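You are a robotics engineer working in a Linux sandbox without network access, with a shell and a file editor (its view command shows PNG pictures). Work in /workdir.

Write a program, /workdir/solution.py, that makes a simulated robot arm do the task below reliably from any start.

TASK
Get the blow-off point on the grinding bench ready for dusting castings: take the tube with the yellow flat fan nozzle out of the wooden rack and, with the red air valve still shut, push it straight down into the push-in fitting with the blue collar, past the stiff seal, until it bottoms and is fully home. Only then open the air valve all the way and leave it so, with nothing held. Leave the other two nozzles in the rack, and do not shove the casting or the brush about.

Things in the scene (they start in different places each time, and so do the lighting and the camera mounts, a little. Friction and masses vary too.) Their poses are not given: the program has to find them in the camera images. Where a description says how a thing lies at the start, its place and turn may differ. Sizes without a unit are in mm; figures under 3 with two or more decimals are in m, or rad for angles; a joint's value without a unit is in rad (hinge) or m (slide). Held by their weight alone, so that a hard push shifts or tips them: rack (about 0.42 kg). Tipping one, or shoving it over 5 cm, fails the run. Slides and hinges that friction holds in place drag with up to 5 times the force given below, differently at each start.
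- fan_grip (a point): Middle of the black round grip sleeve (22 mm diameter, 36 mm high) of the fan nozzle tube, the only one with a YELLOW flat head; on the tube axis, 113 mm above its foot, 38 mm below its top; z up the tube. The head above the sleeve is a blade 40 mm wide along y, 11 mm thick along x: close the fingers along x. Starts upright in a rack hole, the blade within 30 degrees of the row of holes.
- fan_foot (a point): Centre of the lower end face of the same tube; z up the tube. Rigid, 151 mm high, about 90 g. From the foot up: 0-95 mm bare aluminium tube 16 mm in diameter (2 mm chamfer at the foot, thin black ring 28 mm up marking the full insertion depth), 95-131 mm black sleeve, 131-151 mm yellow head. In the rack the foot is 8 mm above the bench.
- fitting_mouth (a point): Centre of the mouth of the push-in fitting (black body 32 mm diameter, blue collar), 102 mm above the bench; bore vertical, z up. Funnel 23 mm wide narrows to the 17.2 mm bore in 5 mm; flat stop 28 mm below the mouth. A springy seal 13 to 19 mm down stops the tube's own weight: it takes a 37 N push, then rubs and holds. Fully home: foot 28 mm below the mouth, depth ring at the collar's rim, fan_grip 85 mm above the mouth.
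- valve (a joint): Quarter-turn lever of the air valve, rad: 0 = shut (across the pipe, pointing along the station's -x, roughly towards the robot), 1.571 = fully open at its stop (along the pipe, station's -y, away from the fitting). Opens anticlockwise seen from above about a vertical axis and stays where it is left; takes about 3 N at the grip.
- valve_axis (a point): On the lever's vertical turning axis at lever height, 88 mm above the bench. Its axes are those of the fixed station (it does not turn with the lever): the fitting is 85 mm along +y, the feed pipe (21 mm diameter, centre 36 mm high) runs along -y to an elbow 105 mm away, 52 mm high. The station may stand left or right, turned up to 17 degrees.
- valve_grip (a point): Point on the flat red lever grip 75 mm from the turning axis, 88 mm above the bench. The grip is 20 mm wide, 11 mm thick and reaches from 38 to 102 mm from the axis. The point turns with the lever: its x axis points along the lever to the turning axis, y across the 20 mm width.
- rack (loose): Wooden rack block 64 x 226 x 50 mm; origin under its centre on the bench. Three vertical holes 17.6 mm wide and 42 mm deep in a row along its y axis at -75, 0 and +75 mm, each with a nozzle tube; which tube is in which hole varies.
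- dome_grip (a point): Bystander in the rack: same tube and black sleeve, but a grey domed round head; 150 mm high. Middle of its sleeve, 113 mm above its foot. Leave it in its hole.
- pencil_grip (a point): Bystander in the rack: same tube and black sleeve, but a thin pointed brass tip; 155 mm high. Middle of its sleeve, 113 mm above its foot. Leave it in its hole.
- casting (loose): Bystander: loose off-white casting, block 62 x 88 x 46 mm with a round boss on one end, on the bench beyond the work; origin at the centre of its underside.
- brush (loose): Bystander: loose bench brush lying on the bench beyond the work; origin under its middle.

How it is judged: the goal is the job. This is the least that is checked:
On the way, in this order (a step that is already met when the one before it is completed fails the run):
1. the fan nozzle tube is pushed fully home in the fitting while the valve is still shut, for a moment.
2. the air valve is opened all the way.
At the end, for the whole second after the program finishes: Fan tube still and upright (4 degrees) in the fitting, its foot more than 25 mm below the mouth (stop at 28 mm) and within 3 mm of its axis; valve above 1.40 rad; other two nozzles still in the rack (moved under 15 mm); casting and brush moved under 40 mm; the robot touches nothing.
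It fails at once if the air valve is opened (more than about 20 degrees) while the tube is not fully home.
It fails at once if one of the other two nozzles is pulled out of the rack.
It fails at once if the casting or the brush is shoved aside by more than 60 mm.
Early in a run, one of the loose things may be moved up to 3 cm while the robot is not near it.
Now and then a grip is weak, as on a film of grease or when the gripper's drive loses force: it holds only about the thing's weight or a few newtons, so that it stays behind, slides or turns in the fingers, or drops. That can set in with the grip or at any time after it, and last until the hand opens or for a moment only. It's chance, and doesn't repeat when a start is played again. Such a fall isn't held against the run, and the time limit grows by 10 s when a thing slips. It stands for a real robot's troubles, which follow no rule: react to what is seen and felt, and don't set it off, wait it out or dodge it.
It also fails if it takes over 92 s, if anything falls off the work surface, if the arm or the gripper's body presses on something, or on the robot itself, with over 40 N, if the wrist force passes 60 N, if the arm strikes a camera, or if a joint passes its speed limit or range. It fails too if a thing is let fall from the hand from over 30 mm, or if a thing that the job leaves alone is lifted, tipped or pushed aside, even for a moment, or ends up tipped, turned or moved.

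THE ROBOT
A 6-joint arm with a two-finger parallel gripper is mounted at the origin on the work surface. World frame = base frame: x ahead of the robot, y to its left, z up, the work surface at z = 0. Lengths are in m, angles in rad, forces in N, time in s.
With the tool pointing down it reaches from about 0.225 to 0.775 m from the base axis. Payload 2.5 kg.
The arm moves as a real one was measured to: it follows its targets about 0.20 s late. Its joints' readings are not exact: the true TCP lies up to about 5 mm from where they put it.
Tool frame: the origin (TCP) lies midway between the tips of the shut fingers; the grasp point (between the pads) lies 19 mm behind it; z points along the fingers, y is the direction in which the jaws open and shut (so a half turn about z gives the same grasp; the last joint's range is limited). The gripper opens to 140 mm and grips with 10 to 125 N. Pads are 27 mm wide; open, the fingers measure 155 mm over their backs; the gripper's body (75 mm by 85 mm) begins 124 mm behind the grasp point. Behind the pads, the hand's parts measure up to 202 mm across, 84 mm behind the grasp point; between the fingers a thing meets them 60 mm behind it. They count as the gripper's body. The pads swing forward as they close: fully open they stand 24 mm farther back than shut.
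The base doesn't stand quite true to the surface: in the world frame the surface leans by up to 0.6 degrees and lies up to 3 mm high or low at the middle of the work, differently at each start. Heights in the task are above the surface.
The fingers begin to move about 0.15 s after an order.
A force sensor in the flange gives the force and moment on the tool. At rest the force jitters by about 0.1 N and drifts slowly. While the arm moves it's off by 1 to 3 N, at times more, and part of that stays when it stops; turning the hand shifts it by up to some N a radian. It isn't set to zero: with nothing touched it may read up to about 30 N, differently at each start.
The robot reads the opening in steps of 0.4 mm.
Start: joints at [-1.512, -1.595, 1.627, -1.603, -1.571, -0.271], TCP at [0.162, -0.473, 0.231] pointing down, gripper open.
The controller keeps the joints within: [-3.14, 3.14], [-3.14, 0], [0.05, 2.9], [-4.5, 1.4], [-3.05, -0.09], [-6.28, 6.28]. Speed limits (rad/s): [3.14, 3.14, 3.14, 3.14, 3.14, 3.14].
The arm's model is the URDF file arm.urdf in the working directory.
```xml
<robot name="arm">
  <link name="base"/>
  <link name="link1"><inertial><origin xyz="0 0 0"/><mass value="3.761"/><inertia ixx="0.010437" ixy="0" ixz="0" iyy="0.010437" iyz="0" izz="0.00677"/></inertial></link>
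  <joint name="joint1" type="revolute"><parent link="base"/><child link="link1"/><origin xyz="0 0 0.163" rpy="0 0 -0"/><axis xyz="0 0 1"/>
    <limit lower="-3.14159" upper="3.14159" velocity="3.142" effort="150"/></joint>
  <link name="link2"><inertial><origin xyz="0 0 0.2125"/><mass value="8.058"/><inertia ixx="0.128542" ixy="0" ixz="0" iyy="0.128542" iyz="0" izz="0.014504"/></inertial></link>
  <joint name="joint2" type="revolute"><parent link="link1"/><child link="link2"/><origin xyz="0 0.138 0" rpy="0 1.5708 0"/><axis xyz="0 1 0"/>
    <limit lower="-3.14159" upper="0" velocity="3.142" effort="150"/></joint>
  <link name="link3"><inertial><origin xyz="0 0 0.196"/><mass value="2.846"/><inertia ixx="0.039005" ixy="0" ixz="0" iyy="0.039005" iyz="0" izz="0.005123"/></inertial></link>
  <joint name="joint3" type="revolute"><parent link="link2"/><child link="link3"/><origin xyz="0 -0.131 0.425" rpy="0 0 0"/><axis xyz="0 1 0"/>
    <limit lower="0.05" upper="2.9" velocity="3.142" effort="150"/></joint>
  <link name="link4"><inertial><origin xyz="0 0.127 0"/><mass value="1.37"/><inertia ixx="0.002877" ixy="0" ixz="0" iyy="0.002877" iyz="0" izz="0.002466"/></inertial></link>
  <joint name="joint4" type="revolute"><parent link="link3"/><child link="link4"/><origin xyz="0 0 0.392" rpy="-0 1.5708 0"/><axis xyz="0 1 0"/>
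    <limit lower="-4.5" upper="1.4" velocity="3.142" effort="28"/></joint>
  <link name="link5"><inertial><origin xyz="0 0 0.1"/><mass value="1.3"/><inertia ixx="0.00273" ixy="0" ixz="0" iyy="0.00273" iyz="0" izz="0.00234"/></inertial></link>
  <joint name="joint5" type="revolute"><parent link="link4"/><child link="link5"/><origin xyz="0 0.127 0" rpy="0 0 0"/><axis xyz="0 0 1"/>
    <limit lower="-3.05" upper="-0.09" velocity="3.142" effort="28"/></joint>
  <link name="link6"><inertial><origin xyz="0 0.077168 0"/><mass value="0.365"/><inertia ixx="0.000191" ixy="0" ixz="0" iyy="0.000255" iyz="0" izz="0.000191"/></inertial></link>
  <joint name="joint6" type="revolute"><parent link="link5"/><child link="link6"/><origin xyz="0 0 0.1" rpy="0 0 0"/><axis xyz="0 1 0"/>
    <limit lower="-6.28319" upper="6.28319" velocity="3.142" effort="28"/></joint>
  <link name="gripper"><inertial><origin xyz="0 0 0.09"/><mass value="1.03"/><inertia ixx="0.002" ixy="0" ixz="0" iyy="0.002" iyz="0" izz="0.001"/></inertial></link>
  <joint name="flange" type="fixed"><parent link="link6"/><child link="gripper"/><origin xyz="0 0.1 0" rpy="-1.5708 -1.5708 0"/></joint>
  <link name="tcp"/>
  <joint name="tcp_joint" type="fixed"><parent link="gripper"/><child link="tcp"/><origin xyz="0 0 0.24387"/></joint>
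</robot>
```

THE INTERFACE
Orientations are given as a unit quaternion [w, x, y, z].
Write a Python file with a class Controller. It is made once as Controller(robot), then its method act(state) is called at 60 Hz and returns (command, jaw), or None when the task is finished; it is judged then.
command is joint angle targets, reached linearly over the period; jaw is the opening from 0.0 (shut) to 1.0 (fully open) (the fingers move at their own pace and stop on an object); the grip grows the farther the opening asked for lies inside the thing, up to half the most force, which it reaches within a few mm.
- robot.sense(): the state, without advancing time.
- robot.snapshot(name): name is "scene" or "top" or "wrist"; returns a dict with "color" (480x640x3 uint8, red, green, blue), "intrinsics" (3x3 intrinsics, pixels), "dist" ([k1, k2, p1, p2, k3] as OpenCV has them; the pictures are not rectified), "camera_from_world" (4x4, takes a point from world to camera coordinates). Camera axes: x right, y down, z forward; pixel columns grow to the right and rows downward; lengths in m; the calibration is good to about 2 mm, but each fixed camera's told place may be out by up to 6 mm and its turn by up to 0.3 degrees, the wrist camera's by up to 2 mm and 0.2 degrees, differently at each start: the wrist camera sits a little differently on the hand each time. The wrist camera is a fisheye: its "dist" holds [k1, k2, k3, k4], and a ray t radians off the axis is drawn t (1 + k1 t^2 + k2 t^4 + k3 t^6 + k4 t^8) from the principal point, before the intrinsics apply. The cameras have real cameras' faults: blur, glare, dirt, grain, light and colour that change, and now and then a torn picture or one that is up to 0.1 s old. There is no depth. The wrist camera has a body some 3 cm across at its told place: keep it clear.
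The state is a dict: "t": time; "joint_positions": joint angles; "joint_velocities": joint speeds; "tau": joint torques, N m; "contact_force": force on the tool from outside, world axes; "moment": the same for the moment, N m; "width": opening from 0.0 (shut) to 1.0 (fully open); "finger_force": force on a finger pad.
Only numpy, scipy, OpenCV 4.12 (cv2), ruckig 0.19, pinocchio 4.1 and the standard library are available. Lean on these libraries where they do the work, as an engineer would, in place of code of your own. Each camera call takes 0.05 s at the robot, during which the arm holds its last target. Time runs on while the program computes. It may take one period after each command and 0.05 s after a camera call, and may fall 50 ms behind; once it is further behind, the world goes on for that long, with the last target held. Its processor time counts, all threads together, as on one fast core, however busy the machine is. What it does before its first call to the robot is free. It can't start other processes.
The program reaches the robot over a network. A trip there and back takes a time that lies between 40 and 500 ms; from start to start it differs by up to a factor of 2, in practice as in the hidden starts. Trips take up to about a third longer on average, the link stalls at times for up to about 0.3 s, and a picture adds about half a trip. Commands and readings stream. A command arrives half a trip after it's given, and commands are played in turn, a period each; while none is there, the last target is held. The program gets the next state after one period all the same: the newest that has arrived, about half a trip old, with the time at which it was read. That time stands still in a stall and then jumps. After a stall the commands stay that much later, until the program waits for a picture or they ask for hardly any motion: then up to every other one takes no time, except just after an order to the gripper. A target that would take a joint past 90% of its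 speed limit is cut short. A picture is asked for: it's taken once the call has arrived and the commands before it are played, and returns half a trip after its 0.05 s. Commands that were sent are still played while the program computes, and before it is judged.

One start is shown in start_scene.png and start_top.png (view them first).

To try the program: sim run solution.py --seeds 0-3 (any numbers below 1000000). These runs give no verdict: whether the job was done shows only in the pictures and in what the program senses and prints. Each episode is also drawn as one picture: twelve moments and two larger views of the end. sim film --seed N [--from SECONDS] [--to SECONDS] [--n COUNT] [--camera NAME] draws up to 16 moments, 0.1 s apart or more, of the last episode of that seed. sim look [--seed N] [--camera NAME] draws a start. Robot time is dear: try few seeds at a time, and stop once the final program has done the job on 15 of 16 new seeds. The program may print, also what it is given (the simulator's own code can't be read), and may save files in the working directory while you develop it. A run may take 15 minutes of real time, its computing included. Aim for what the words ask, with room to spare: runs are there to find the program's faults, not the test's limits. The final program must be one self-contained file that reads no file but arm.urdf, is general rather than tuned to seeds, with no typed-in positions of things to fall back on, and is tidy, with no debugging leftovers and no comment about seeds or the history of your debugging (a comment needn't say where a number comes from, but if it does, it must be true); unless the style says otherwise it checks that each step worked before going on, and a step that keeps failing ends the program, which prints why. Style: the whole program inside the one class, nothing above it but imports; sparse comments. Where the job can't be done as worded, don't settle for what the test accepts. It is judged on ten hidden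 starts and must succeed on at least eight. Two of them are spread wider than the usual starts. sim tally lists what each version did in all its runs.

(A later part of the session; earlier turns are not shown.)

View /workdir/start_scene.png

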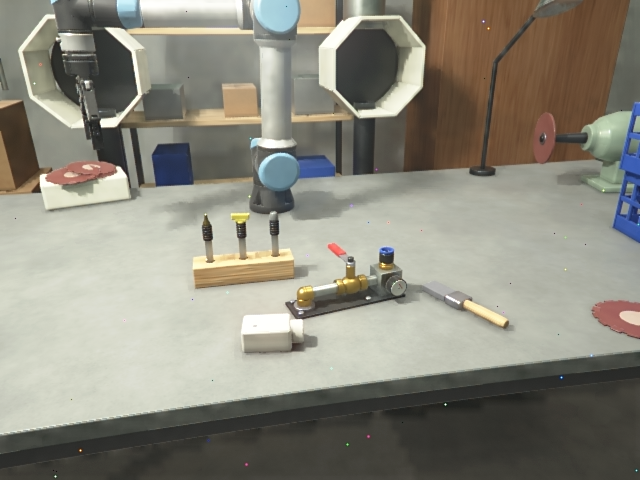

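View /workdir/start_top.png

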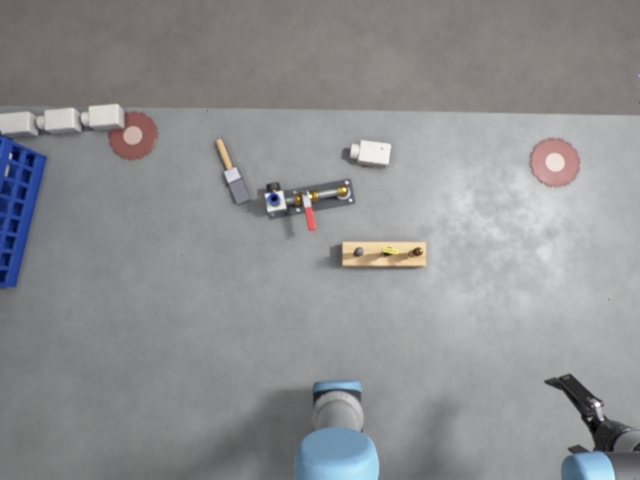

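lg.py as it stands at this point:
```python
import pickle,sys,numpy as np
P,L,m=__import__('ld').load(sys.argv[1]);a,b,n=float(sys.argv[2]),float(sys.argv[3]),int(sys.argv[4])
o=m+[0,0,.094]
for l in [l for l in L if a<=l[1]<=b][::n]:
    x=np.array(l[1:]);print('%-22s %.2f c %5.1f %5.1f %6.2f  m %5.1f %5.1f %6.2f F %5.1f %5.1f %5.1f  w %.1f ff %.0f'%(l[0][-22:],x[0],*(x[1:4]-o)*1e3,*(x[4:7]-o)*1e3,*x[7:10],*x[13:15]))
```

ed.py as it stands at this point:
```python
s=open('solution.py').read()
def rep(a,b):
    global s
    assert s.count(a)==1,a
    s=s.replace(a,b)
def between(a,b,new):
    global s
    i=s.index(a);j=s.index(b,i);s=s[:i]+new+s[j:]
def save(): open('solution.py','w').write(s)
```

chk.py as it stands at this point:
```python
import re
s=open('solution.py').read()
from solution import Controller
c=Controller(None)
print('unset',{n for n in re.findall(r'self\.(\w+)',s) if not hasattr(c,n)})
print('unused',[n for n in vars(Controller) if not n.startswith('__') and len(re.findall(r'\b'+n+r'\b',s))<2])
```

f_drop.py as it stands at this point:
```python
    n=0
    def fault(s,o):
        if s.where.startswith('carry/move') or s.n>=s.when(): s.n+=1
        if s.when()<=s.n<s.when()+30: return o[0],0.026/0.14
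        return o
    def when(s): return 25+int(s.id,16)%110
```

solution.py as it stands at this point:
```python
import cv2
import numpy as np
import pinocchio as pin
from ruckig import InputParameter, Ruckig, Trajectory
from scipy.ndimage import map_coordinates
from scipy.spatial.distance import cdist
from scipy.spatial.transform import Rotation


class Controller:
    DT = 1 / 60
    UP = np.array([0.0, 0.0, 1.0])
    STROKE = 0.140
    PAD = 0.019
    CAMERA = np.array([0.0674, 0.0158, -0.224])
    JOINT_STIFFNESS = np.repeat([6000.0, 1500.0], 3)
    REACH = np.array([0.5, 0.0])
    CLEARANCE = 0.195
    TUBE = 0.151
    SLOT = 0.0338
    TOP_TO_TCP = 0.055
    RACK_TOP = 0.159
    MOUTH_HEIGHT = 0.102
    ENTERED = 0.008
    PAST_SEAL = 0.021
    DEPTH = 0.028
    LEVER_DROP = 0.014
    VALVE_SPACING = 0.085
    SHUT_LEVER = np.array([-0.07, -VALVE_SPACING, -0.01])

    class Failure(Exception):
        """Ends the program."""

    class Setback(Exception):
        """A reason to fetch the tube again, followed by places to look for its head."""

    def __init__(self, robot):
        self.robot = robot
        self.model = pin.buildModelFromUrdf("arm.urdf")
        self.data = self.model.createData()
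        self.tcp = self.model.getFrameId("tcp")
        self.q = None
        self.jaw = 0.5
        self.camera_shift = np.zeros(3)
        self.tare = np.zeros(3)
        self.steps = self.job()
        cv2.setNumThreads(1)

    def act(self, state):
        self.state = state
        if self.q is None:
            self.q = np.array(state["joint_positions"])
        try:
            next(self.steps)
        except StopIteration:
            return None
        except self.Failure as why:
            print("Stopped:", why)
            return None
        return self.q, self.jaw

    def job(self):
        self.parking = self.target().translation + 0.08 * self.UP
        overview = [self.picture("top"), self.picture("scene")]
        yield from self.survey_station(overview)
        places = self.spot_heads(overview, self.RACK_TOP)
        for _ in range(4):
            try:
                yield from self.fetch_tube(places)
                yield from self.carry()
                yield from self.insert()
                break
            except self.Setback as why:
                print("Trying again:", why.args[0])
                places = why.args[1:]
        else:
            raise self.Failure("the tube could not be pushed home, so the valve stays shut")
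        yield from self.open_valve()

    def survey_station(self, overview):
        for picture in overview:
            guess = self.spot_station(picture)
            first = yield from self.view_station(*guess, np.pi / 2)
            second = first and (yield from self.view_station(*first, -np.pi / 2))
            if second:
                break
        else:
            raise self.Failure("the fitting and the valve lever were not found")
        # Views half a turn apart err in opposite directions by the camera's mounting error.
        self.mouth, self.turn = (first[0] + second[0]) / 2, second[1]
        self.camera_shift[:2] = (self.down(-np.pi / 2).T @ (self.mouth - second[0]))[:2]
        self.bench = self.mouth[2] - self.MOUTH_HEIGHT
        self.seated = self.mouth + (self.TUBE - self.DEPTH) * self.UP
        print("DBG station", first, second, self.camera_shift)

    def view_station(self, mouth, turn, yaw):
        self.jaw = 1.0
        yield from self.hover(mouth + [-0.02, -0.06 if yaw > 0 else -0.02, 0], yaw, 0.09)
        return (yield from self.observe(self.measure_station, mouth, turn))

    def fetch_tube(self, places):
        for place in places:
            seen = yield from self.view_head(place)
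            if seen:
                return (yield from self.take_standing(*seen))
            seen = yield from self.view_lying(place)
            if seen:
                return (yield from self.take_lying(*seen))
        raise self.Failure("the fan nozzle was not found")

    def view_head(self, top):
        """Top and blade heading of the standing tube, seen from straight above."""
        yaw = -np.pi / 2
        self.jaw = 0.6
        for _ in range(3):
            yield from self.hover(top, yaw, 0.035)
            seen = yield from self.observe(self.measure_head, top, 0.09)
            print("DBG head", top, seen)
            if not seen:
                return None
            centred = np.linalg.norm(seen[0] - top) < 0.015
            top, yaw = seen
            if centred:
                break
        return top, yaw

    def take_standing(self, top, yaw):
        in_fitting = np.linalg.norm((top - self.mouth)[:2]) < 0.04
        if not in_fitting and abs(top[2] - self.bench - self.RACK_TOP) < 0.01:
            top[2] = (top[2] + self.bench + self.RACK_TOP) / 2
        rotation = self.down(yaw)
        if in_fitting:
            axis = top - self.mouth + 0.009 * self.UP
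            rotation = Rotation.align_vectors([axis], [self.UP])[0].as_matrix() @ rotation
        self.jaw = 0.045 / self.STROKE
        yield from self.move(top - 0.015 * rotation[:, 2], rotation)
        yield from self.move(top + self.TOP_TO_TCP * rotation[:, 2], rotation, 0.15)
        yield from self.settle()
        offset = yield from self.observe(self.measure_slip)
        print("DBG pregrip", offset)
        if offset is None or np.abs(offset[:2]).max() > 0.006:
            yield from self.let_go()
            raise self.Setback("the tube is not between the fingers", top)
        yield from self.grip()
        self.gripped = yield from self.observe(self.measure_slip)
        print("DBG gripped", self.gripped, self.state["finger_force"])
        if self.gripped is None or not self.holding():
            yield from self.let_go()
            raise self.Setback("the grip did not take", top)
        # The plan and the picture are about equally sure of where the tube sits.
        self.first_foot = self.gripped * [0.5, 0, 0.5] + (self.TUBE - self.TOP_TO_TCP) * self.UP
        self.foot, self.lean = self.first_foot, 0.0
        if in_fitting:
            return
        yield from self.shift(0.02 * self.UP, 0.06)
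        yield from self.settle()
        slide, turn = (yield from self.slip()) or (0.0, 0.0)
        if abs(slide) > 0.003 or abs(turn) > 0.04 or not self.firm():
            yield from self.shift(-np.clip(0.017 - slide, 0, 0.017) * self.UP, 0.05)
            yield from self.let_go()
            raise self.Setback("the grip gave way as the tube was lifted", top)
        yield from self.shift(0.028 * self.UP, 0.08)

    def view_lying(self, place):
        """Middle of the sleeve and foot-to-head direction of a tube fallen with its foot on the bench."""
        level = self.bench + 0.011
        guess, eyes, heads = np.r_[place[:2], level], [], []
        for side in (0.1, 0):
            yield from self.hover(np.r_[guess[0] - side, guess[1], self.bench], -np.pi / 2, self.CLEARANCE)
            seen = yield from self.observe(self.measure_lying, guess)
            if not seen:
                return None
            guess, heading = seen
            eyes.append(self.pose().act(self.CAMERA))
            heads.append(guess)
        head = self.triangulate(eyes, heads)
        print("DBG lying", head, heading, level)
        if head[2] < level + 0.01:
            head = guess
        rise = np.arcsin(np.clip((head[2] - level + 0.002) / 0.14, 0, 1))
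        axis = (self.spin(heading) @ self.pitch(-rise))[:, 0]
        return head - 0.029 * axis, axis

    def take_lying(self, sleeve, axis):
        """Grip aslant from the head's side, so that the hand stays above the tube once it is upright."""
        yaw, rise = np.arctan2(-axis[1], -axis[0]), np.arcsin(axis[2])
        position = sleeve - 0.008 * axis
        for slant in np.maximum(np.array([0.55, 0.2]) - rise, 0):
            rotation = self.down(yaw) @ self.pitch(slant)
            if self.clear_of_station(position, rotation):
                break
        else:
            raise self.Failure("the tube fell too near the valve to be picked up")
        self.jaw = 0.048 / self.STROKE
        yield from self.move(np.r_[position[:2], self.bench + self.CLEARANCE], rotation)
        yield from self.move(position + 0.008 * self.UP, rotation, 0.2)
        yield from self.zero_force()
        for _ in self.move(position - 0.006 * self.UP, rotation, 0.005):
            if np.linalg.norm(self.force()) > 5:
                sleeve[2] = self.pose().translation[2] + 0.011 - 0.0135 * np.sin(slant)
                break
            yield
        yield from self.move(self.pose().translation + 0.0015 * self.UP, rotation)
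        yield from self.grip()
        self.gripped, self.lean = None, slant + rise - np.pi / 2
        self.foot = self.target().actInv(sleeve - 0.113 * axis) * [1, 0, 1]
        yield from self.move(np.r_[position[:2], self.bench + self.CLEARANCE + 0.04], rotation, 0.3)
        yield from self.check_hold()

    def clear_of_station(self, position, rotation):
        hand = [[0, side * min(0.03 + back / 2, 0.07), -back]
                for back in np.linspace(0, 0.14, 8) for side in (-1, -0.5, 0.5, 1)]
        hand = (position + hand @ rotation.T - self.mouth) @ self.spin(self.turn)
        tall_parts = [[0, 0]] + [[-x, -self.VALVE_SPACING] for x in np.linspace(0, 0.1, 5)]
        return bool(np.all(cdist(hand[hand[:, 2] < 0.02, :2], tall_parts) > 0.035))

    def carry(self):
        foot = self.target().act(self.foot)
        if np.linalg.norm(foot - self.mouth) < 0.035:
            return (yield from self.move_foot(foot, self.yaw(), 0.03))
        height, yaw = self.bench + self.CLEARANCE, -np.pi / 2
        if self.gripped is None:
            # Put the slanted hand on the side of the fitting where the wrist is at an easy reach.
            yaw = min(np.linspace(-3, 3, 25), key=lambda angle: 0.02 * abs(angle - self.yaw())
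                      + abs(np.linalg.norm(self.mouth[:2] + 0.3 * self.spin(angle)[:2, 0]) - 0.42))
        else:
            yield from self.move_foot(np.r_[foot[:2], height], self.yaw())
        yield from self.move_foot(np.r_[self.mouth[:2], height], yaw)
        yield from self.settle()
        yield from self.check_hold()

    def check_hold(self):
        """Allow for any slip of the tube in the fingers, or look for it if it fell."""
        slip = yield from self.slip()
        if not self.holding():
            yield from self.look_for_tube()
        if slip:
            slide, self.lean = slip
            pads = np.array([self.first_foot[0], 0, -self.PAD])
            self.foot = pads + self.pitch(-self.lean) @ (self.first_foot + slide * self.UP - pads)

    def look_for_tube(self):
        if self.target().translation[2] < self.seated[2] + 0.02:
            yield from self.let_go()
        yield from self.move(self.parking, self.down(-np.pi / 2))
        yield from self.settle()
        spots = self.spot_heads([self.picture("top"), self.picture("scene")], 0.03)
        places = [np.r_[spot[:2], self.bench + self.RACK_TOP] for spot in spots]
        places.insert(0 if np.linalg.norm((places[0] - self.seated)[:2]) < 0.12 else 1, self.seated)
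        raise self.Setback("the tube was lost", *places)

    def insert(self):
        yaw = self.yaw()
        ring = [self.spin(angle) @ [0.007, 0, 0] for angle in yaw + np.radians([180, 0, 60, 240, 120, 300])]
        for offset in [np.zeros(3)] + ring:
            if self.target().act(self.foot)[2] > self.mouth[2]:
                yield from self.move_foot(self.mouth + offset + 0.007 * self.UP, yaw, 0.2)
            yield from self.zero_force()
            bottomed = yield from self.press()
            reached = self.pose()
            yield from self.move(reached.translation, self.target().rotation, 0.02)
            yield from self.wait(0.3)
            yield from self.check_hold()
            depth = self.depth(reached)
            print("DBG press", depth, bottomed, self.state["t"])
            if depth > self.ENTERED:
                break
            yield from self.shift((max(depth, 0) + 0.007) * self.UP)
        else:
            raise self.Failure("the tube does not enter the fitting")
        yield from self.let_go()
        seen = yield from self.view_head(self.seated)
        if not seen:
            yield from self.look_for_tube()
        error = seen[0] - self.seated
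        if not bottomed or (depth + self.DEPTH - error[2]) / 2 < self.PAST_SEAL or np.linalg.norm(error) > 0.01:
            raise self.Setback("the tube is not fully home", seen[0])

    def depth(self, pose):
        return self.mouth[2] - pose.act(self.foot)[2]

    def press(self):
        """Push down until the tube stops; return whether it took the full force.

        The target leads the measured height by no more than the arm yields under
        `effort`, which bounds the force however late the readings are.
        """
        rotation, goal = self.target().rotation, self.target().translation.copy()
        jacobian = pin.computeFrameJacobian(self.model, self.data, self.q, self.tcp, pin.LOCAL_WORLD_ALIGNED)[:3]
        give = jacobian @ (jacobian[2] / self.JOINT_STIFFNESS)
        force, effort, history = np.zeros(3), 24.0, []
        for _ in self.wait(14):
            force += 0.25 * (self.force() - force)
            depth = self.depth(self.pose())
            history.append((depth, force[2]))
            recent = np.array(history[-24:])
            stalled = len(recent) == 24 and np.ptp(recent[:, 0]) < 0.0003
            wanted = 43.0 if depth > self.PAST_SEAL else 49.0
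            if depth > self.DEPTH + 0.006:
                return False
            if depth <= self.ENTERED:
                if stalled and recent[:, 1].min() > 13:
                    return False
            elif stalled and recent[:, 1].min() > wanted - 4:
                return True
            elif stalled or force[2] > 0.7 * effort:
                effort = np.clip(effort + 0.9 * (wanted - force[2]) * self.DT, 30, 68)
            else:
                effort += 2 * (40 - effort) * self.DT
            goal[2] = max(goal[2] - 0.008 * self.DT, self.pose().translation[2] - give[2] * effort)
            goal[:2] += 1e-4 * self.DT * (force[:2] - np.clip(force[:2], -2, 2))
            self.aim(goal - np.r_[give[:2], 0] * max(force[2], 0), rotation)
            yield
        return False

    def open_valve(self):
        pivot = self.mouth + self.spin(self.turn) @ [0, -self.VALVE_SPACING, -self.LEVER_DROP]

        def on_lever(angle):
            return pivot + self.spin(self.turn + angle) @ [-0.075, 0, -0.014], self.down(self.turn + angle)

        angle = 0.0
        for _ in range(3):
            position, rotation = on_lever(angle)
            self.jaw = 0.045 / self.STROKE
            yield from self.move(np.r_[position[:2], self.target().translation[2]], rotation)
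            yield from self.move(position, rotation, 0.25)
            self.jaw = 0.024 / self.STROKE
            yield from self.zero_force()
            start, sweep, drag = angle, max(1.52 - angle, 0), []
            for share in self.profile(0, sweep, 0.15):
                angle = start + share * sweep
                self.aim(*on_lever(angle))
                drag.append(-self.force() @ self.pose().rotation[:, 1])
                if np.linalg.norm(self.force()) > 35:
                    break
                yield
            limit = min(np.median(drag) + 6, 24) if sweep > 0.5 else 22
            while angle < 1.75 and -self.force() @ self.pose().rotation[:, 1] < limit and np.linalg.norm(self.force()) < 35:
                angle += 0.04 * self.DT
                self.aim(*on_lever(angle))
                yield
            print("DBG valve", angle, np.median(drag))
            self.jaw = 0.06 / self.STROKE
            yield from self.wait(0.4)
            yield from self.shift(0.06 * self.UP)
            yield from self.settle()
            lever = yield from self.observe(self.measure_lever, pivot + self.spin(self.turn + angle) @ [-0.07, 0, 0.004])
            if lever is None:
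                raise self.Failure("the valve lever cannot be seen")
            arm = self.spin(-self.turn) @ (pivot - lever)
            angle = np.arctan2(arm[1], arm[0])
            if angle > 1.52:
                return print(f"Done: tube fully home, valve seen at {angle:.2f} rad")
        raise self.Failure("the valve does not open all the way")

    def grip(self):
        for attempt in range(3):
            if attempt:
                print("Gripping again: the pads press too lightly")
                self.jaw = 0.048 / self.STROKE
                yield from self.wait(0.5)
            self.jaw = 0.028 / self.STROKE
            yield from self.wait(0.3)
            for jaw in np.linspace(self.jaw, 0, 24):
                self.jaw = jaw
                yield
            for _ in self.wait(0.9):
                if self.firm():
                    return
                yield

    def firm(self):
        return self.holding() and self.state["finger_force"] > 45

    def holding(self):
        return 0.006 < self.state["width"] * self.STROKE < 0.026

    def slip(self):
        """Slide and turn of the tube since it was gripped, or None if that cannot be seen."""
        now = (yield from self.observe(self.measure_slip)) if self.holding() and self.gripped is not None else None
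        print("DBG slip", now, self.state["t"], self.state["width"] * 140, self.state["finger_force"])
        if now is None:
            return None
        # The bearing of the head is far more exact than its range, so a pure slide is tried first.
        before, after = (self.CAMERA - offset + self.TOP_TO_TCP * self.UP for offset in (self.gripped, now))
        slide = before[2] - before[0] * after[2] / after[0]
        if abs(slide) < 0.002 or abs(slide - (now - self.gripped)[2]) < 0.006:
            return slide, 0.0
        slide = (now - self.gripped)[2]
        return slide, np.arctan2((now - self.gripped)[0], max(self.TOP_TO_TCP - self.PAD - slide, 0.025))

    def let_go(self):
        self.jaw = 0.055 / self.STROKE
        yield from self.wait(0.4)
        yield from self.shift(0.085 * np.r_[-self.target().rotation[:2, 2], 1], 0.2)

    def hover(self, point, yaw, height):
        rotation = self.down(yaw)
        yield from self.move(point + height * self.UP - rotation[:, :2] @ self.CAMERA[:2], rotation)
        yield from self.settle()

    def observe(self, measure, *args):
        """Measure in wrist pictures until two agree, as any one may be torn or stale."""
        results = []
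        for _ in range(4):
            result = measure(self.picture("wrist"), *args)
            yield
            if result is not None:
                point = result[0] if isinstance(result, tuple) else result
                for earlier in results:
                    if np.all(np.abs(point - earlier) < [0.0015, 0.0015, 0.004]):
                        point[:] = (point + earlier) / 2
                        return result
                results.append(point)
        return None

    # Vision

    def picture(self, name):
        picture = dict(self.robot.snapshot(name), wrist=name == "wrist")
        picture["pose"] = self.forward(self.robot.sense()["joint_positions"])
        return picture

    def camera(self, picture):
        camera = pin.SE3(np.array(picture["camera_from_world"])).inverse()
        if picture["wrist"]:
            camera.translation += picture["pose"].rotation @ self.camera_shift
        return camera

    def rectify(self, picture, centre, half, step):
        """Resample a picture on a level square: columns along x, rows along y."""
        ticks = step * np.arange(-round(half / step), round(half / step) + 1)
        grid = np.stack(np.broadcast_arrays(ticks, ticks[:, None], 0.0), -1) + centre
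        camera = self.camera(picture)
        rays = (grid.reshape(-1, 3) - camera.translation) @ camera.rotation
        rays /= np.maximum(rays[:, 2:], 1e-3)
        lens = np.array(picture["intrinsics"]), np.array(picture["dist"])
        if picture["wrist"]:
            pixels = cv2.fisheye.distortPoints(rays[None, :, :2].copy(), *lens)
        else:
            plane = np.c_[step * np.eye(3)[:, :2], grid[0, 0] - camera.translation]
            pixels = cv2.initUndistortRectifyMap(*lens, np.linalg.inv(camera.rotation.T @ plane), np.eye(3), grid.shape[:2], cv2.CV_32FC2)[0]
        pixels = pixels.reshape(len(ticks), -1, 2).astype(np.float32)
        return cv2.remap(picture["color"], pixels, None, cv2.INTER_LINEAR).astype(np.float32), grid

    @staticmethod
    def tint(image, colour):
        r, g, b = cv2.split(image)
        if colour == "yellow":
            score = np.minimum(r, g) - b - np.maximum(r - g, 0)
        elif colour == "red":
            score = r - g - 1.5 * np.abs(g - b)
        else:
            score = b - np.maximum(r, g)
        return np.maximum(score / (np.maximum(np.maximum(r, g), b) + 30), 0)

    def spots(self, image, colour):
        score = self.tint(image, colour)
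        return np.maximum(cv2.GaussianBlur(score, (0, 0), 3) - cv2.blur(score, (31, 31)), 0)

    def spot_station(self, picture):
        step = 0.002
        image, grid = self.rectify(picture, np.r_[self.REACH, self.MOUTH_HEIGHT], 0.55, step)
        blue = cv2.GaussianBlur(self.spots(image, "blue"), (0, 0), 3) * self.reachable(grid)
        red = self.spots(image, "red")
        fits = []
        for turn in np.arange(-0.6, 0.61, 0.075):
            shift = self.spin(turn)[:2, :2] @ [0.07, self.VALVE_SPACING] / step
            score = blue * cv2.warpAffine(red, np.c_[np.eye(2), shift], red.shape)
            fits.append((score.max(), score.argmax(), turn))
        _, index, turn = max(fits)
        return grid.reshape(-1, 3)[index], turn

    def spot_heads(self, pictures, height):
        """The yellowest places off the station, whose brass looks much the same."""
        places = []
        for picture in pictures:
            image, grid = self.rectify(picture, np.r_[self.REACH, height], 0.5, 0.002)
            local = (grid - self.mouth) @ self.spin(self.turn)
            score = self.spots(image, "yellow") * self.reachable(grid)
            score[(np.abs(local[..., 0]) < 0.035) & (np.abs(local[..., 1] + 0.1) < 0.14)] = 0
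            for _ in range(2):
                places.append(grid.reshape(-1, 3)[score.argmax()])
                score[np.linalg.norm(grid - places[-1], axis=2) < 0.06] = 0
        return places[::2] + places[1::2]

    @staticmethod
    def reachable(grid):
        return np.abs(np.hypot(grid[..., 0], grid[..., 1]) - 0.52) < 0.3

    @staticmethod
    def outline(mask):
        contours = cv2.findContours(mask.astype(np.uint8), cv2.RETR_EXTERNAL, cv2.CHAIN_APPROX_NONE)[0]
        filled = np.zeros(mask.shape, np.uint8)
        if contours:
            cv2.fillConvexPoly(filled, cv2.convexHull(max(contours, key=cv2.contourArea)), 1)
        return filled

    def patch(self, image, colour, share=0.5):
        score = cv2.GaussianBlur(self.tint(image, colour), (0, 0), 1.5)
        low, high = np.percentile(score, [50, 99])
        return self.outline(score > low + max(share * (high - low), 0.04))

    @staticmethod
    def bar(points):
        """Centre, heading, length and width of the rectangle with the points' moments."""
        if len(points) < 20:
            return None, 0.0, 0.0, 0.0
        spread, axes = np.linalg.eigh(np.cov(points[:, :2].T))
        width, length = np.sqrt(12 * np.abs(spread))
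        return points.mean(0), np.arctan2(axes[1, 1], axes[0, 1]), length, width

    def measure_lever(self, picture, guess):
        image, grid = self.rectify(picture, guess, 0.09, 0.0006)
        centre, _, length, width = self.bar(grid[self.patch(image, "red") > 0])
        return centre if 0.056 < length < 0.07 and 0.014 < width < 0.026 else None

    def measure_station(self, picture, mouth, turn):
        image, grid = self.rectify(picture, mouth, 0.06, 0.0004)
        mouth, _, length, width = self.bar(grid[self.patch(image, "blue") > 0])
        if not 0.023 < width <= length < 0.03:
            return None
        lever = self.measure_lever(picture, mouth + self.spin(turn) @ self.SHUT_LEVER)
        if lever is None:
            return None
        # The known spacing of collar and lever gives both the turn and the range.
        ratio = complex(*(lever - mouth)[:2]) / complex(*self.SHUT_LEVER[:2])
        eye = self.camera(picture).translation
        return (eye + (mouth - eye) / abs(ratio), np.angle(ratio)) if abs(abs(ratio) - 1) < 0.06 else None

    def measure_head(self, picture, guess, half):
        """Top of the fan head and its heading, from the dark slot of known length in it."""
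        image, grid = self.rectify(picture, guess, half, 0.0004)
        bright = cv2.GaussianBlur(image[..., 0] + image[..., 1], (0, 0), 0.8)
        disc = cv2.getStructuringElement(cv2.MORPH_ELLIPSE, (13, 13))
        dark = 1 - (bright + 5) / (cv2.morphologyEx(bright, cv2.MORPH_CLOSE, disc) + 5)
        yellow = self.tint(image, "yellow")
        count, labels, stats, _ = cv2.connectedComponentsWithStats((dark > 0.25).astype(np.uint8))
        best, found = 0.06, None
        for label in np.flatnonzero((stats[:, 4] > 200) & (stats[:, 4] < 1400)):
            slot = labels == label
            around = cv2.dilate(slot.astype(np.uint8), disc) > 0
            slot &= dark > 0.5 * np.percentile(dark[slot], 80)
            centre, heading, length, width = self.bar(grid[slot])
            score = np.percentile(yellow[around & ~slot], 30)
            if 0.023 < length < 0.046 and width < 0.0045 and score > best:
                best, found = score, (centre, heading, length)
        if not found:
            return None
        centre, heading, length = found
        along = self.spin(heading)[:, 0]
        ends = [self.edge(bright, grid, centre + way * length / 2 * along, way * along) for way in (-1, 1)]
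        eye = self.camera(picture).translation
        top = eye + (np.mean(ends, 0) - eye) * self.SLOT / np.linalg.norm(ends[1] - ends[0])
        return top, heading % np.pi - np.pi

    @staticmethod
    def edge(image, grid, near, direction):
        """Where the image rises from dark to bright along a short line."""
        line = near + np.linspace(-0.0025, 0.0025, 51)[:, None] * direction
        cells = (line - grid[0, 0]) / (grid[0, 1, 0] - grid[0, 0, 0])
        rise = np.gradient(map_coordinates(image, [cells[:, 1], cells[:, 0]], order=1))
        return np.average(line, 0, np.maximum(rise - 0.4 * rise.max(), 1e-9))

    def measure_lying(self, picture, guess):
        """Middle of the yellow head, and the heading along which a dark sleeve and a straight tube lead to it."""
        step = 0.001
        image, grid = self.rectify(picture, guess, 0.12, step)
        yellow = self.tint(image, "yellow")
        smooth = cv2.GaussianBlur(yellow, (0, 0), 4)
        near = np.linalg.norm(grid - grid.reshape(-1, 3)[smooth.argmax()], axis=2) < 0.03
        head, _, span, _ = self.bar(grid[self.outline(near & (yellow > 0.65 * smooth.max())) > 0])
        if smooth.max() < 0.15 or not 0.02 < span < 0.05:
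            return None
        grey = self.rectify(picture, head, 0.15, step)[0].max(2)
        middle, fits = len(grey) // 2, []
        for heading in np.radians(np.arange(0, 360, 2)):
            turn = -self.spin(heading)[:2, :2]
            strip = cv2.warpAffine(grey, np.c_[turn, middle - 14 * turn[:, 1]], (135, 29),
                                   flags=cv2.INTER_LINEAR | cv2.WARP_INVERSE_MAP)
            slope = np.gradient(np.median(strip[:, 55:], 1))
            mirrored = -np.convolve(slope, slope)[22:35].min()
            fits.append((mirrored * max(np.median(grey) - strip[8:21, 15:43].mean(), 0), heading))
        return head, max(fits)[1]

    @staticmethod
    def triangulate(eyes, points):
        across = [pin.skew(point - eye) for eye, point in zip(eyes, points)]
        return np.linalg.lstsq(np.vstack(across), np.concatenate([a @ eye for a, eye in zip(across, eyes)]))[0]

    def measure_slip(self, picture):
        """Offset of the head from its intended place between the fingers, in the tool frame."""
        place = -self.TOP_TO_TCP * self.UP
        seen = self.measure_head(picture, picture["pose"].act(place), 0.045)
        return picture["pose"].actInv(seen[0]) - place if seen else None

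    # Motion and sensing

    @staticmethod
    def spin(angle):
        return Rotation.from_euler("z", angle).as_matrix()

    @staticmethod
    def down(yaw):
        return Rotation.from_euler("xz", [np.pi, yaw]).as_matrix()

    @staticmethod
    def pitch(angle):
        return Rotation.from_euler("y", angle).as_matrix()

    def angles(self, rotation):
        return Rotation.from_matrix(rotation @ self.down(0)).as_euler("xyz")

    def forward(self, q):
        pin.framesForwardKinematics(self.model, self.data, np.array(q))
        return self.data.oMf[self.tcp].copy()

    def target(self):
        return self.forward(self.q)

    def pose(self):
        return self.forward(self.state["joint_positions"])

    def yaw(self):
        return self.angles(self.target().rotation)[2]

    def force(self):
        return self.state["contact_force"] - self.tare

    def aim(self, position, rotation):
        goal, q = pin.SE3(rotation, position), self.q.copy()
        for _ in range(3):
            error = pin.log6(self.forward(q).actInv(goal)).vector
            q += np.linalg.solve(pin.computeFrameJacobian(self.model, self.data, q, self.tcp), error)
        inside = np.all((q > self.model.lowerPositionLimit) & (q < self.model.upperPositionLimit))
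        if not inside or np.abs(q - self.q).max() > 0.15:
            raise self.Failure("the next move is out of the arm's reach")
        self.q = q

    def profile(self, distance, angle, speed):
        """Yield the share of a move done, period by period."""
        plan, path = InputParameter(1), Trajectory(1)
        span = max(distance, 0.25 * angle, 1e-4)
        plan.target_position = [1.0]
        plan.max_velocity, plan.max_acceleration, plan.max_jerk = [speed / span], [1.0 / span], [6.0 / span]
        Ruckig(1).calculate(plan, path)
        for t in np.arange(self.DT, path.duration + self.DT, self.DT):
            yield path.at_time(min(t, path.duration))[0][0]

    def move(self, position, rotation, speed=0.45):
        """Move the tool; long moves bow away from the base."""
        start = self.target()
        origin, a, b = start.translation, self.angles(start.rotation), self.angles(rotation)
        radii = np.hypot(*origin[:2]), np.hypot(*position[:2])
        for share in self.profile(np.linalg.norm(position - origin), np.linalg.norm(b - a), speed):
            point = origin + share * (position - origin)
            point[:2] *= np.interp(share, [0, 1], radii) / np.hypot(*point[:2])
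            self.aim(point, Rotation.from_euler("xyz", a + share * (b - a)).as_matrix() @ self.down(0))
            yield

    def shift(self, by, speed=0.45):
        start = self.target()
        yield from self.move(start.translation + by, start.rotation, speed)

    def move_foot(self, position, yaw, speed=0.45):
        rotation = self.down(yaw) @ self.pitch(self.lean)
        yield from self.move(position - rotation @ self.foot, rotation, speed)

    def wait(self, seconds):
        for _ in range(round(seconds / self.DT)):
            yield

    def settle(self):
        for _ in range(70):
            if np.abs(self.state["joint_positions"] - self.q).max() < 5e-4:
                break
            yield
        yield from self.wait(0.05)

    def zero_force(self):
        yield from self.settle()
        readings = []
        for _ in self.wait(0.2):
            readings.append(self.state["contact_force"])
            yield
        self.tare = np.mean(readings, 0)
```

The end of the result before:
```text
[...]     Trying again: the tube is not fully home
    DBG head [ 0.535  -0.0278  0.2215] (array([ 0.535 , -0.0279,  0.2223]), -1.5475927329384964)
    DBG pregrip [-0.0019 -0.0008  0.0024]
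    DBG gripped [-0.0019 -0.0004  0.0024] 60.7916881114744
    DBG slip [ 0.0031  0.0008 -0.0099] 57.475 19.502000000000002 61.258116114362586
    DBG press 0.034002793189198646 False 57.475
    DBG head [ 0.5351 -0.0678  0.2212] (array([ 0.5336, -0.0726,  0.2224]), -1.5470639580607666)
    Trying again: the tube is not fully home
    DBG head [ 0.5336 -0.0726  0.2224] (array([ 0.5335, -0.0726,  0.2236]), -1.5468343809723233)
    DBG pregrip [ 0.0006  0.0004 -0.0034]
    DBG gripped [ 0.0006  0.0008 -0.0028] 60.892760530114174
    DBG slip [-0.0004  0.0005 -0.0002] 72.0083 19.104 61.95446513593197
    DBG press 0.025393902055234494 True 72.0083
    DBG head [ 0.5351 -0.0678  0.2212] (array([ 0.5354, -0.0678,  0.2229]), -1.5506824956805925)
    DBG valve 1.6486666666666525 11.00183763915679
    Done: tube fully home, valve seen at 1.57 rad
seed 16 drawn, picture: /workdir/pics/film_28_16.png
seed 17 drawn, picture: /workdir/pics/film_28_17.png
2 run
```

```bash
cd /workdir; python3 lg.py 40e4 47 58 16; echo; python3 lg.py df19 43 54 20; sim film --seed 17 --from 44 --to 60 --n 9 --camera wrist
```

```text
/take_standing/observe 47.11 c  -0.1  24.2 -22.55  m  -0.1  24.2 -22.54 F   0.2   0.3  -0.1  w 45.0 ff 0
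ake_standing/grip/wait 47.97 c  -0.1  24.2 -22.55  m  -0.1  24.2 -22.54 F   0.5   0.2   0.2  w 45.0 ff 0
ube/take_standing/grip 48.22 c  -0.1  24.2 -22.55  m  -0.1  24.2 -22.55 F   0.6   0.3   0.2  w 28.3 ff 0
ube/take_standing/grip 48.49 c  -0.1  24.2 -22.55  m  -0.1  24.2 -22.56 F   0.5   0.4  -0.1  w 24.7 ff 0
carry/move_foot/move   49.66 c  -0.0  23.2 -22.42  m  -0.0  24.2 -22.47 F   0.6   0.6   1.2  w 19.5 ff 61
carry/move_foot/move   49.90 c   0.0  20.2 -22.00  m  -0.0  24.2 -22.48 F   0.2   1.2   1.0  w 19.5 ff 61
carry/move_foot/move   50.18 c   0.1  17.1 -21.58  m   0.0  22.3 -22.15 F   0.0   1.6   2.4  w 19.5 ff 61
carry/move_foot/move   50.44 c   0.1  14.0 -21.16  m   0.1  19.7 -21.76 F  -0.9   3.7   3.5  w 19.5 ff 61
carry/move_foot/move   50.69 c   0.1  10.9 -20.74  m   0.1  17.1 -21.38 F  -1.5   4.0   5.2  w 19.5 ff 61
carry/move_foot/move   50.98 c   0.2   7.9 -20.32  m   0.2  13.9 -20.72 F  -1.4   6.5   7.1  w 19.5 ff 61
carry/move_foot/move   51.25 c   0.1   4.8 -19.90  m   0.3  11.0 -20.29 F  -3.1   7.1   7.6  w 19.5 ff 61
carry/move_foot/move   51.52 c   0.1   1.7 -19.48  m   0.3   7.9 -19.73 F  -1.9   7.8   9.4  w 19.5 ff 62
carry/move_foot/move   51.79 c   0.1  -1.3 -19.06  m   0.3   5.0 -19.44 F  -1.6   8.6   6.9  w 19.5 ff 61
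carry/move_foot/move   52.04 c   0.0  -3.8 -18.72  m   0.3   2.3 -19.06 F  -1.5   7.6   6.5  w 19.5 ff 61
sert/zero_force/settle 52.32 c   0.0  -3.8 -18.71  m   0.3  -0.7 -18.69 F  -1.1   8.4   5.9  w 19.5 ff 61
sert/zero_force/settle 52.58 c   0.0  -3.8 -18.71  m   0.2  -2.4 -18.49 F  -1.0   9.2   5.8  w 19.5 ff 61
sert/zero_force/settle 52.86 c   0.0  -3.8 -18.71  m   0.3  -2.5 -18.47 F  -0.6   8.5   5.9  w 19.5 ff 61
sert/zero_force/settle 53.09 c   0.0  -3.8 -18.71  m   0.2  -2.5 -18.47 F  -0.4   8.5   5.6  w 19.5 ff 61
insert/zero_force      53.38 c   0.0  -3.8 -18.71  m   0.3  -2.5 -18.47 F  -0.4   8.6   5.8  w 19.5 ff 61
insert/press           53.66 c   0.0  -3.8 -19.91  m   0.3  -2.5 -18.45 F   0.2   0.2  -0.0  w 19.5 ff 61
insert/press           53.91 c  -0.1  -3.8 -21.64  m   0.3  -2.6 -18.53 F  -1.0   0.1   3.2  w 19.5 ff 61
insert/press           54.19 c  -0.2  -3.8 -23.44  m   0.4  -2.6 -20.08 F  -1.6   0.2   4.2  w 19.5 ff 61
insert/press           54.45 c  -0.2  -3.8 -25.02  m   0.2  -2.5 -21.50 F  -0.2   0.1   2.1  w 19.5 ff 61
insert/press           54.73 c  -0.1  -3.8 -26.95  m   0.1  -2.5 -23.38 F  -0.0   0.3   2.3  w 19.5 ff 61
insert/press           54.99 c  -0.1  -3.8 -28.78  m   0.2  -2.4 -25.16 F   0.3   0.6   4.1  w 19.5 ff 61
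insert/press           55.26 c  -0.0  -3.8 -30.50  m   0.2  -2.4 -27.14 F  -0.1   0.4   1.0  w 19.5 ff 61
insert/press           55.52 c  -0.1  -3.8 -32.49  m   0.2  -2.4 -28.91 F  -1.0   0.1   4.2  w 19.5 ff 61
insert/press           55.77 c  -0.1  -3.8 -34.19  m   0.2  -2.4 -30.53 F  -0.2   0.7  -0.2  w 19.5 ff 61
insert/move            56.06 c   0.2  -2.4 -30.98  m   0.5  -2.6 -31.72 F  -4.9   2.2  18.1  w 19.5 ff 63
insert/wait            56.32 c   0.2  -2.4 -30.82  m   0.5  -2.4 -31.68 F  -4.3   0.3  14.2  w 19.5 ff 62
insert/let_go/wait     57.60 c   0.2  -2.4 -30.82  m   0.2  -1.4 -31.07 F   0.4  -2.8  -7.7  w 19.5 ff 61
insert/let_go/wait     57.85 c   0.2  -2.4 -30.82  m   0.2  -1.3 -31.09 F   0.6  -2.7  -7.3  w 19.5 ff 61

/take_standing/observe 43.27 c -22.3  -6.9 -18.24  m -22.3  -7.0 -18.23 F   0.5  -0.1  -0.3  w 45.0 ff 0
ube/take_standing/grip 43.98 c -22.3  -6.9 -18.24  m -22.3  -6.9 -18.24 F   0.6   0.3  -0.2  w 45.0 ff 0
ube/take_standing/grip 44.32 c -22.3  -6.9 -18.24  m -22.3  -6.9 -18.25 F   0.3  -0.1  -0.3  w 27.9 ff 0
carry/move_foot/move   45.72 c -22.0  -6.8 -18.20  m -22.1  -7.0 -18.16 F   1.8   0.1  -0.5  w 21.5 ff 11
carry/move_foot/move   46.05 c -18.5  -5.8 -17.72  m -22.0  -7.0 -18.14 F   1.1  -0.1  -0.8  w 21.5 ff 11
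carry/move_foot/move   46.38 c -15.0  -4.7 -17.23  m -19.4  -6.1 -17.68 F   0.3   0.1   0.4  w 21.5 ff 11
carry/move_foot/move   46.69 c -11.6  -3.6 -16.75  m -16.4  -5.1 -17.25 F   0.6   1.0   0.9  w 21.5 ff 11
carry/move_foot/move   47.04 c  -8.1  -2.5 -16.27  m -12.8  -4.0 -16.79 F   0.3   1.3   2.0  w 21.5 ff 11
carry/move_foot/move   47.38 c  -4.6  -1.4 -15.78  m  -9.3  -2.9 -16.31 F  -0.6   0.2   0.8  w 21.5 ff 11
carry/move_foot/move   47.72 c  -1.2  -0.4 -15.30  m  -6.0  -1.8 -15.87 F  -0.6   0.4   0.0  w 21.5 ff 11
sert/zero_force/settle 48.04 c   1.1   0.3 -14.99  m  -2.7  -0.8 -15.43 F  -0.9   0.6   1.2  w 21.5 ff 11
sert/zero_force/settle 48.38 c   1.1   0.3 -14.99  m   0.5   0.2 -15.10 F  -0.4   0.1   0.9  w 21.5 ff 11
sert/zero_force/settle 48.72 c   1.1   0.3 -14.99  m   1.0   0.3 -15.02 F   0.1   0.0   0.8  w 21.5 ff 11
insert/press           49.05 c   1.1   0.3 -15.66  m   1.0   0.3 -15.02 F   0.2   0.1  -0.3  w 21.5 ff 11
insert/press           49.38 c   1.0   0.3 -18.32  m   1.0   0.4 -15.24 F  -0.2  -0.3   1.3  w 21.5 ff 11
insert/press           49.72 c   1.0   0.3 -20.99  m   1.0   0.4 -17.37 F  -0.3   0.7   0.4  w 21.5 ff 11
insert/press           50.05 c   1.0   0.3 -23.66  m   1.0   0.4 -19.93 F  -0.4   0.6   0.6  w 21.5 ff 11
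insert/press           50.38 c   0.9   0.3 -26.32  m   1.0   0.4 -22.42 F  -1.9  -0.5   4.5  w 19.9 ff 62
insert/press           50.72 c   0.6   0.2 -28.85  m   1.3   0.5 -24.19 F  -0.7  -0.2   8.9  w 19.9 ff 62
insert/press           51.05 c   1.0   0.3 -31.52  m   0.6   0.2 -27.88 F   0.7   0.5  -1.1  w 19.9 ff 61
insert/press           51.37 c   1.0   0.3 -34.18  m   0.8   0.3 -30.43 F   0.4   1.4  -1.4  w 19.9 ff 61
insert/press           51.71 c   1.0   0.3 -36.85  m   0.9   0.3 -33.22 F   0.9   0.4  -1.5  w 19.9 ff 61
insert/press           52.05 c   0.7   0.2 -39.52  m   1.2   0.4 -34.98 F  -2.4  -0.0  12.5  w 19.9 ff 63
insert/press           52.38 c  -0.4  -0.0 -40.33  m   1.7   0.7 -35.42 F  -6.5  -0.8  31.2  w 19.9 ff 64
insert/press           52.70 c  -1.1  -0.2 -40.84  m   1.5   0.7 -35.64 F  -6.5  -1.3  39.8  w 19.9 ff 65
insert/press           53.02 c  -1.4  -0.2 -41.03  m   1.0   0.5 -35.74 F  -5.0  -0.7  42.8  w 19.9 ff 66
insert/move            53.38 c   0.5   0.4 -36.64  m   0.7   0.5 -35.80 F  -4.2   0.0  44.2  w 19.9 ff 66
insert/wait            53.71 c   0.9   0.5 -35.77  m   0.9   0.5 -35.33 F  -1.5  -0.5  22.5  w 19.9 ff 64
picture: /workdir/pics/part_0_17.png
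```

```bash
cd /workdir; cp solution.py v3.py; cat > edit.py <<'E'
from ed import *
rep('''            axis = top - self.mouth + 0.009 * self.UP
''','''            aside = np.linalg.norm((top - self.mouth)[:2])
            if aside > 0.015:
                # Only a tube that rests on the seal can lean this far.
                top[2] = self.mouth[2] + np.sqrt((self.TUBE - self.SEAL) ** 2 - aside ** 2)
            axis = top - self.mouth + 0.007 * self.UP
''')
rep("(top - self.mouth)[:2]) < 0.04","(top - self.mouth)[:2]) < 0.065 and top[2] > self.mouth[2] + 0.09")
rep("    PAST_SEAL =","    SEAL = 0.013\n    PAST_SEAL =")
rep("self.move_foot(foot, self.yaw(), 0.03)","self.move_foot(np.r_[self.mouth[:2], foot[2]], self.yaw(), 0.05)")
rep("        force, effort, history","        limit = max(self.DEPTH + 0.006, self.depth(self.pose()) + 0.02)\n        force, effort, history")
rep("if depth > self.DEPTH + 0.006:","if depth > limit:")
rep('''        seen = yield from self.view_head(self.seated)
''','''        if not bottomed:
            raise self.Setback("the tube did not take the full push", self.seated)
        seen = yield from self.view_head(self.seated)
''')
rep("if not bottomed or (depth","if (depth")
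rep("np.linalg.norm(seen[0] - top) < 0.015","np.linalg.norm((seen[0] - top)[:2]) < 0.02")
rep("guess, eyes, heads = np.r_[place[:2], level], [], []","guess, eyes, heads, fits = np.r_[place[:2], level], [], [], []")
rep("            guess, heading = seen\n","            guess, fit = seen\n            fits.append(fit)\n")
rep("head = self.triangulate(eyes, heads)","head, heading = self.triangulate(eyes, heads), max(fits)[1]")
rep("return head, max(fits)[1]","return head, max(fits)")
rep("and the heading along which a dark sleeve and a straight tube lead to it","and the score and heading of the sleeve and tube that lead to it")
save()
E
python3 edit.py; python3 chk.py
F='grep -v -e DBG.station -e printed -e drawn'
cat solution.py devtail.py f_push.py > devf.py; sim run devf.py --seeds 18 | $F
sed -i 's/25+int(s.id,16)%110/85+int(s.id,16)%15/' f_drop.py
cat solution.py devtail.py f_drop.py > devf.py; sim run devf.py --seeds 19-21 | $F
cat > f_slide.py <<'E'
    n=0
    def fault(s,o):
        if s.where.startswith('carry/move') or s.n>=80: s.n+=1
        if 80<=s.n<87: return o[0],0.0225/0.14
        return o
E
cat solution.py devtail.py f_slide.py > devf.py; sim run devf.py --seeds 22 | $F
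```

```text
unset {'first_foot', 'state', 'mouth', 'bench', 'lean', 'gripped', 'turn', 'parking', 'seated', 'foot'}
unused []
seed 18: ran (56.48 s, 0.12 s of it while the program computed)
  peaks (forces smoothed over 0.04 s; joint_speed as a share of its limit): {'wrist_N': 45.02, 'joint_speed': 0.62}
    ID 9b19
    DBG head [ 0.626 -0.17   0.159] (array([ 0.6259, -0.1747,  0.1583]), -1.0310678514049858)
    DBG pregrip [ 0.0002  0.0006 -0.0015]
    DBG gripped [ 0.0002  0.0012 -0.0012] 60.831324085593224
    DBG slip [ 0.0003  0.0012 -0.0012] 16.2417 19.104 60.860252380371094
    DBG slip [ 0.0001  0.0011 -0.0008] 20.4333 19.104 60.857252329587936
    DBG slip [-0.0007  0.0014 -0.021 ] 28.6083 22.685999999999996 0.0
    DBG press 0.012084579476215024 False 28.6083
    Trying again: the tube did not take the full push
    DBG head [0.6683 0.2229 0.2245] (array([0.6674, 0.2232, 0.2384]), -1.5649923341112442)
    DBG pregrip [-0.0004  0.0007 -0.0007]
    DBG gripped [-0.0005  0.001  -0.0001] 60.85889205336571
    DBG slip [-0.0002  0.0011 -0.0011] 41.1083 19.104 61.705177277326584
    DBG press 0.027292748369119255 True 41.1083
    DBG head [0.6683 0.2229 0.2245] (array([0.6675, 0.2222, 0.2267]), -1.5666863720568225)
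    DBG valve 1.6126666666666565 2.98570653216646
    Done: tube fully home, valve seen at 1.56 rad
1 run
seed 19: ran (68.83 s, 0.55 s of it while the program computed)
  peaks (forces smoothed over 0.04 s; joint_speed as a share of its limit): {'wrist_N': 42.54, 'joint_speed': 0.67}
    ID ed42
    DBG head [ 0.604 -0.032  0.159] (array([ 0.5995, -0.0373,  0.154 ]), -1.4485701110671914)
    DBG pregrip [-0.0007  0.0003 -0.0006]
    DBG gripped [-0.0008  0.0012 -0.0001] 60.86819797754288
    DBG slip [-0.0007  0.0012 -0.0002] 16.45 19.104 60.857531279325485
    DBG slip None 20.2167 0.0 0.0
    Trying again: the tube was lost
    DBG head [0.61   0.278  0.1562] None
    DBG lying [0.6032 0.2729 0.0221] 1.6406094968746698 0.00819456736814302
    DBG slip None 41.1667 17.511999999999997 60.85352897644043
    DBG slip None 43.4917 17.511999999999997 60.927089899778366
    DBG slip None 52.2083 17.511999999999997 61.68828248977661
    DBG press 0.028887856881409837 True 52.2083
    DBG head [0.5378 0.4057 0.2222] (array([0.5392, 0.4065, 0.2228]), -2.020662193526408)
    DBG valve 1.6253333333333218 7.039080997097444
    Done: tube fully home, valve seen at 1.56 rad
seed 20: stopped at 112.01 s: out of time (112.01 s, 1.5 s of it while the program computed)
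  peaks (forces smoothed over 0.04 s; joint_speed as a share of its limit): {'wrist_N': 42.67, 'joint_speed': 0.64}
    ID b425
    DBG head [ 0.614 -0.17   0.159] (array([ 0.6143, -0.1681,  0.1571]), -1.138053188238838)
    DBG pregrip [ 0.0006  0.0008 -0.0041]
    DBG gripped [ 0.0004  0.0017 -0.0032] 60.79475395381451
    DBG slip [ 0.0014  0.002  -0.0064] 19.275 19.502000000000002 60.84409900009632
    DBG slip None 23.3917 0.0 0.0
    Trying again: the tube was lost
    DBG head [0.59   0.158  0.1543] None
    DBG lying [0.5868 0.1646 0.0187] 1.710422666954443 0.006349217445059275
    DBG slip None 46.275 0.0 0.0
    Trying again: the tube was lost
    DBG head [0.59   0.164  0.1543] None
    DBG lying [0.5866 0.1709 0.0179] 1.6406094968746698 0.006349217445059275
    DBG slip None 69.8917 0.0 0.0
    Trying again: the tube was lost
    DBG head [0.59   0.164  0.1543] None
    DBG lying [0.5863 0.1707 0.0193] 1.6057029118347832 0.006349217445059275
    DBG slip None 93.5167 17.511999999999997 60.68510100245476
    DBG slip None 95.8333 17.511999999999997 60.71329973638058
    DBG slip None 105.5917 17.511999999999997 61.17798060178757
    DBG press 0.02852944603428638 True 105.5917
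    DBG head [0.4573 0.3397 0.2203] (array([0.455 , 0.3409, 0.2204]), -1.8033506337737149)
seed 21: ran (82.97 s, 0.58 s of it while the program computed)
  peaks (forces smoothed over 0.04 s; joint_speed as a share of its limit): {'wrist_N': 42.8, 'joint_speed': 0.9}
    ID 9440
    DBG head [0.618 0.298 0.159] (array([0.6115, 0.2971, 0.1559]), -1.5743499550329152)
    DBG pregrip [-0.0007  0.0003  0.0013]
    DBG gripped [-0.0007  0.0006  0.0013] 5.5124978721141815
    DBG slip [-0.0003  0.0007  0.0207] 17.0583 21.492 5.373317375779152
    Trying again: the grip gave way as the tube was lifted
    DBG head [0.6115 0.2971 0.1571] (array([0.6131, 0.2969, 0.155 ]), -1.5773941495559158)
    DBG pregrip [-0.0006  0.0003  0.0007]
    DBG gripped [-0.0007  0.0004  0.001 ] 60.86005624383688
    DBG slip [-0.0006  0.0005  0.0011] 26.575 19.104 60.873384922742844
    DBG slip None 30.1917 0.0 0.0
    Trying again: the tube was lost
    DBG head [ 0.5172 -0.0265  0.2242] None
    DBG lying [0.5181 0.0268 0.0103] 4.328416544945937 0.010237972075289526
    DBG slip None 51.9917 17.511999999999997 60.98944008350372
    DBG slip None 54.6583 17.511999999999997 61.08029007911682
    DBG slip None 64.225 17.511999999999997 61.30026698112488
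    DBG press 0.029872542110840075 True 64.225
    DBG head [ 0.5172 -0.0265  0.2242] (array([ 0.5133, -0.024 ,  0.2246]), -2.0938398247816297)
    DBG valve 1.629999999999988 12.018545660908849
    Done: tube fully home, valve seen at 1.57 rad
3 run
seed 22: ran (47.54 s, 0.56 s of it while the program computed)
  peaks (forces smoothed over 0.04 s; joint_speed as a share of its limit): {'wrist_N': 3.85, 'joint_speed': 0.62}
    ID f668
    DBG head [ 0.542 -0.032  0.159] (array([ 0.5442, -0.03  ,  0.1526]), -1.030607868158686)
    DBG pregrip [ 0.0002  0.0007 -0.0027]
    DBG gripped [ 0.0002  0.0015 -0.0026] 60.780586525797844
    DBG slip [ 0.0007  0.0017 -0.0006] 17.4833 19.104 63.00370864570141
    Trying again: the grip gave way as the tube was lifted
    DBG head [ 0.5442 -0.03    0.1518] (array([ 0.5447, -0.0295,  0.1527]), -1.0253128011172659)
    DBG pregrip [ 0.0001  0.0009 -0.003 ]
    DBG gripped [ 0.0001  0.0015 -0.0025] 60.77417269349098
    DBG slip [ 0.0002  0.0016 -0.0026] 27.825 19.502000000000002 60.85402853786945
    DBG slip None 31.7083 0.0 0.0
    Trying again: the tube was lost
    DBG head [0.722 0.166 0.151] None
    DBG lying [0.7229 0.1742 0.004 ] 0.5934119456780721 0.0030123146153294457
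    Stopped: the next move is out of the arm's reach
1 run
```

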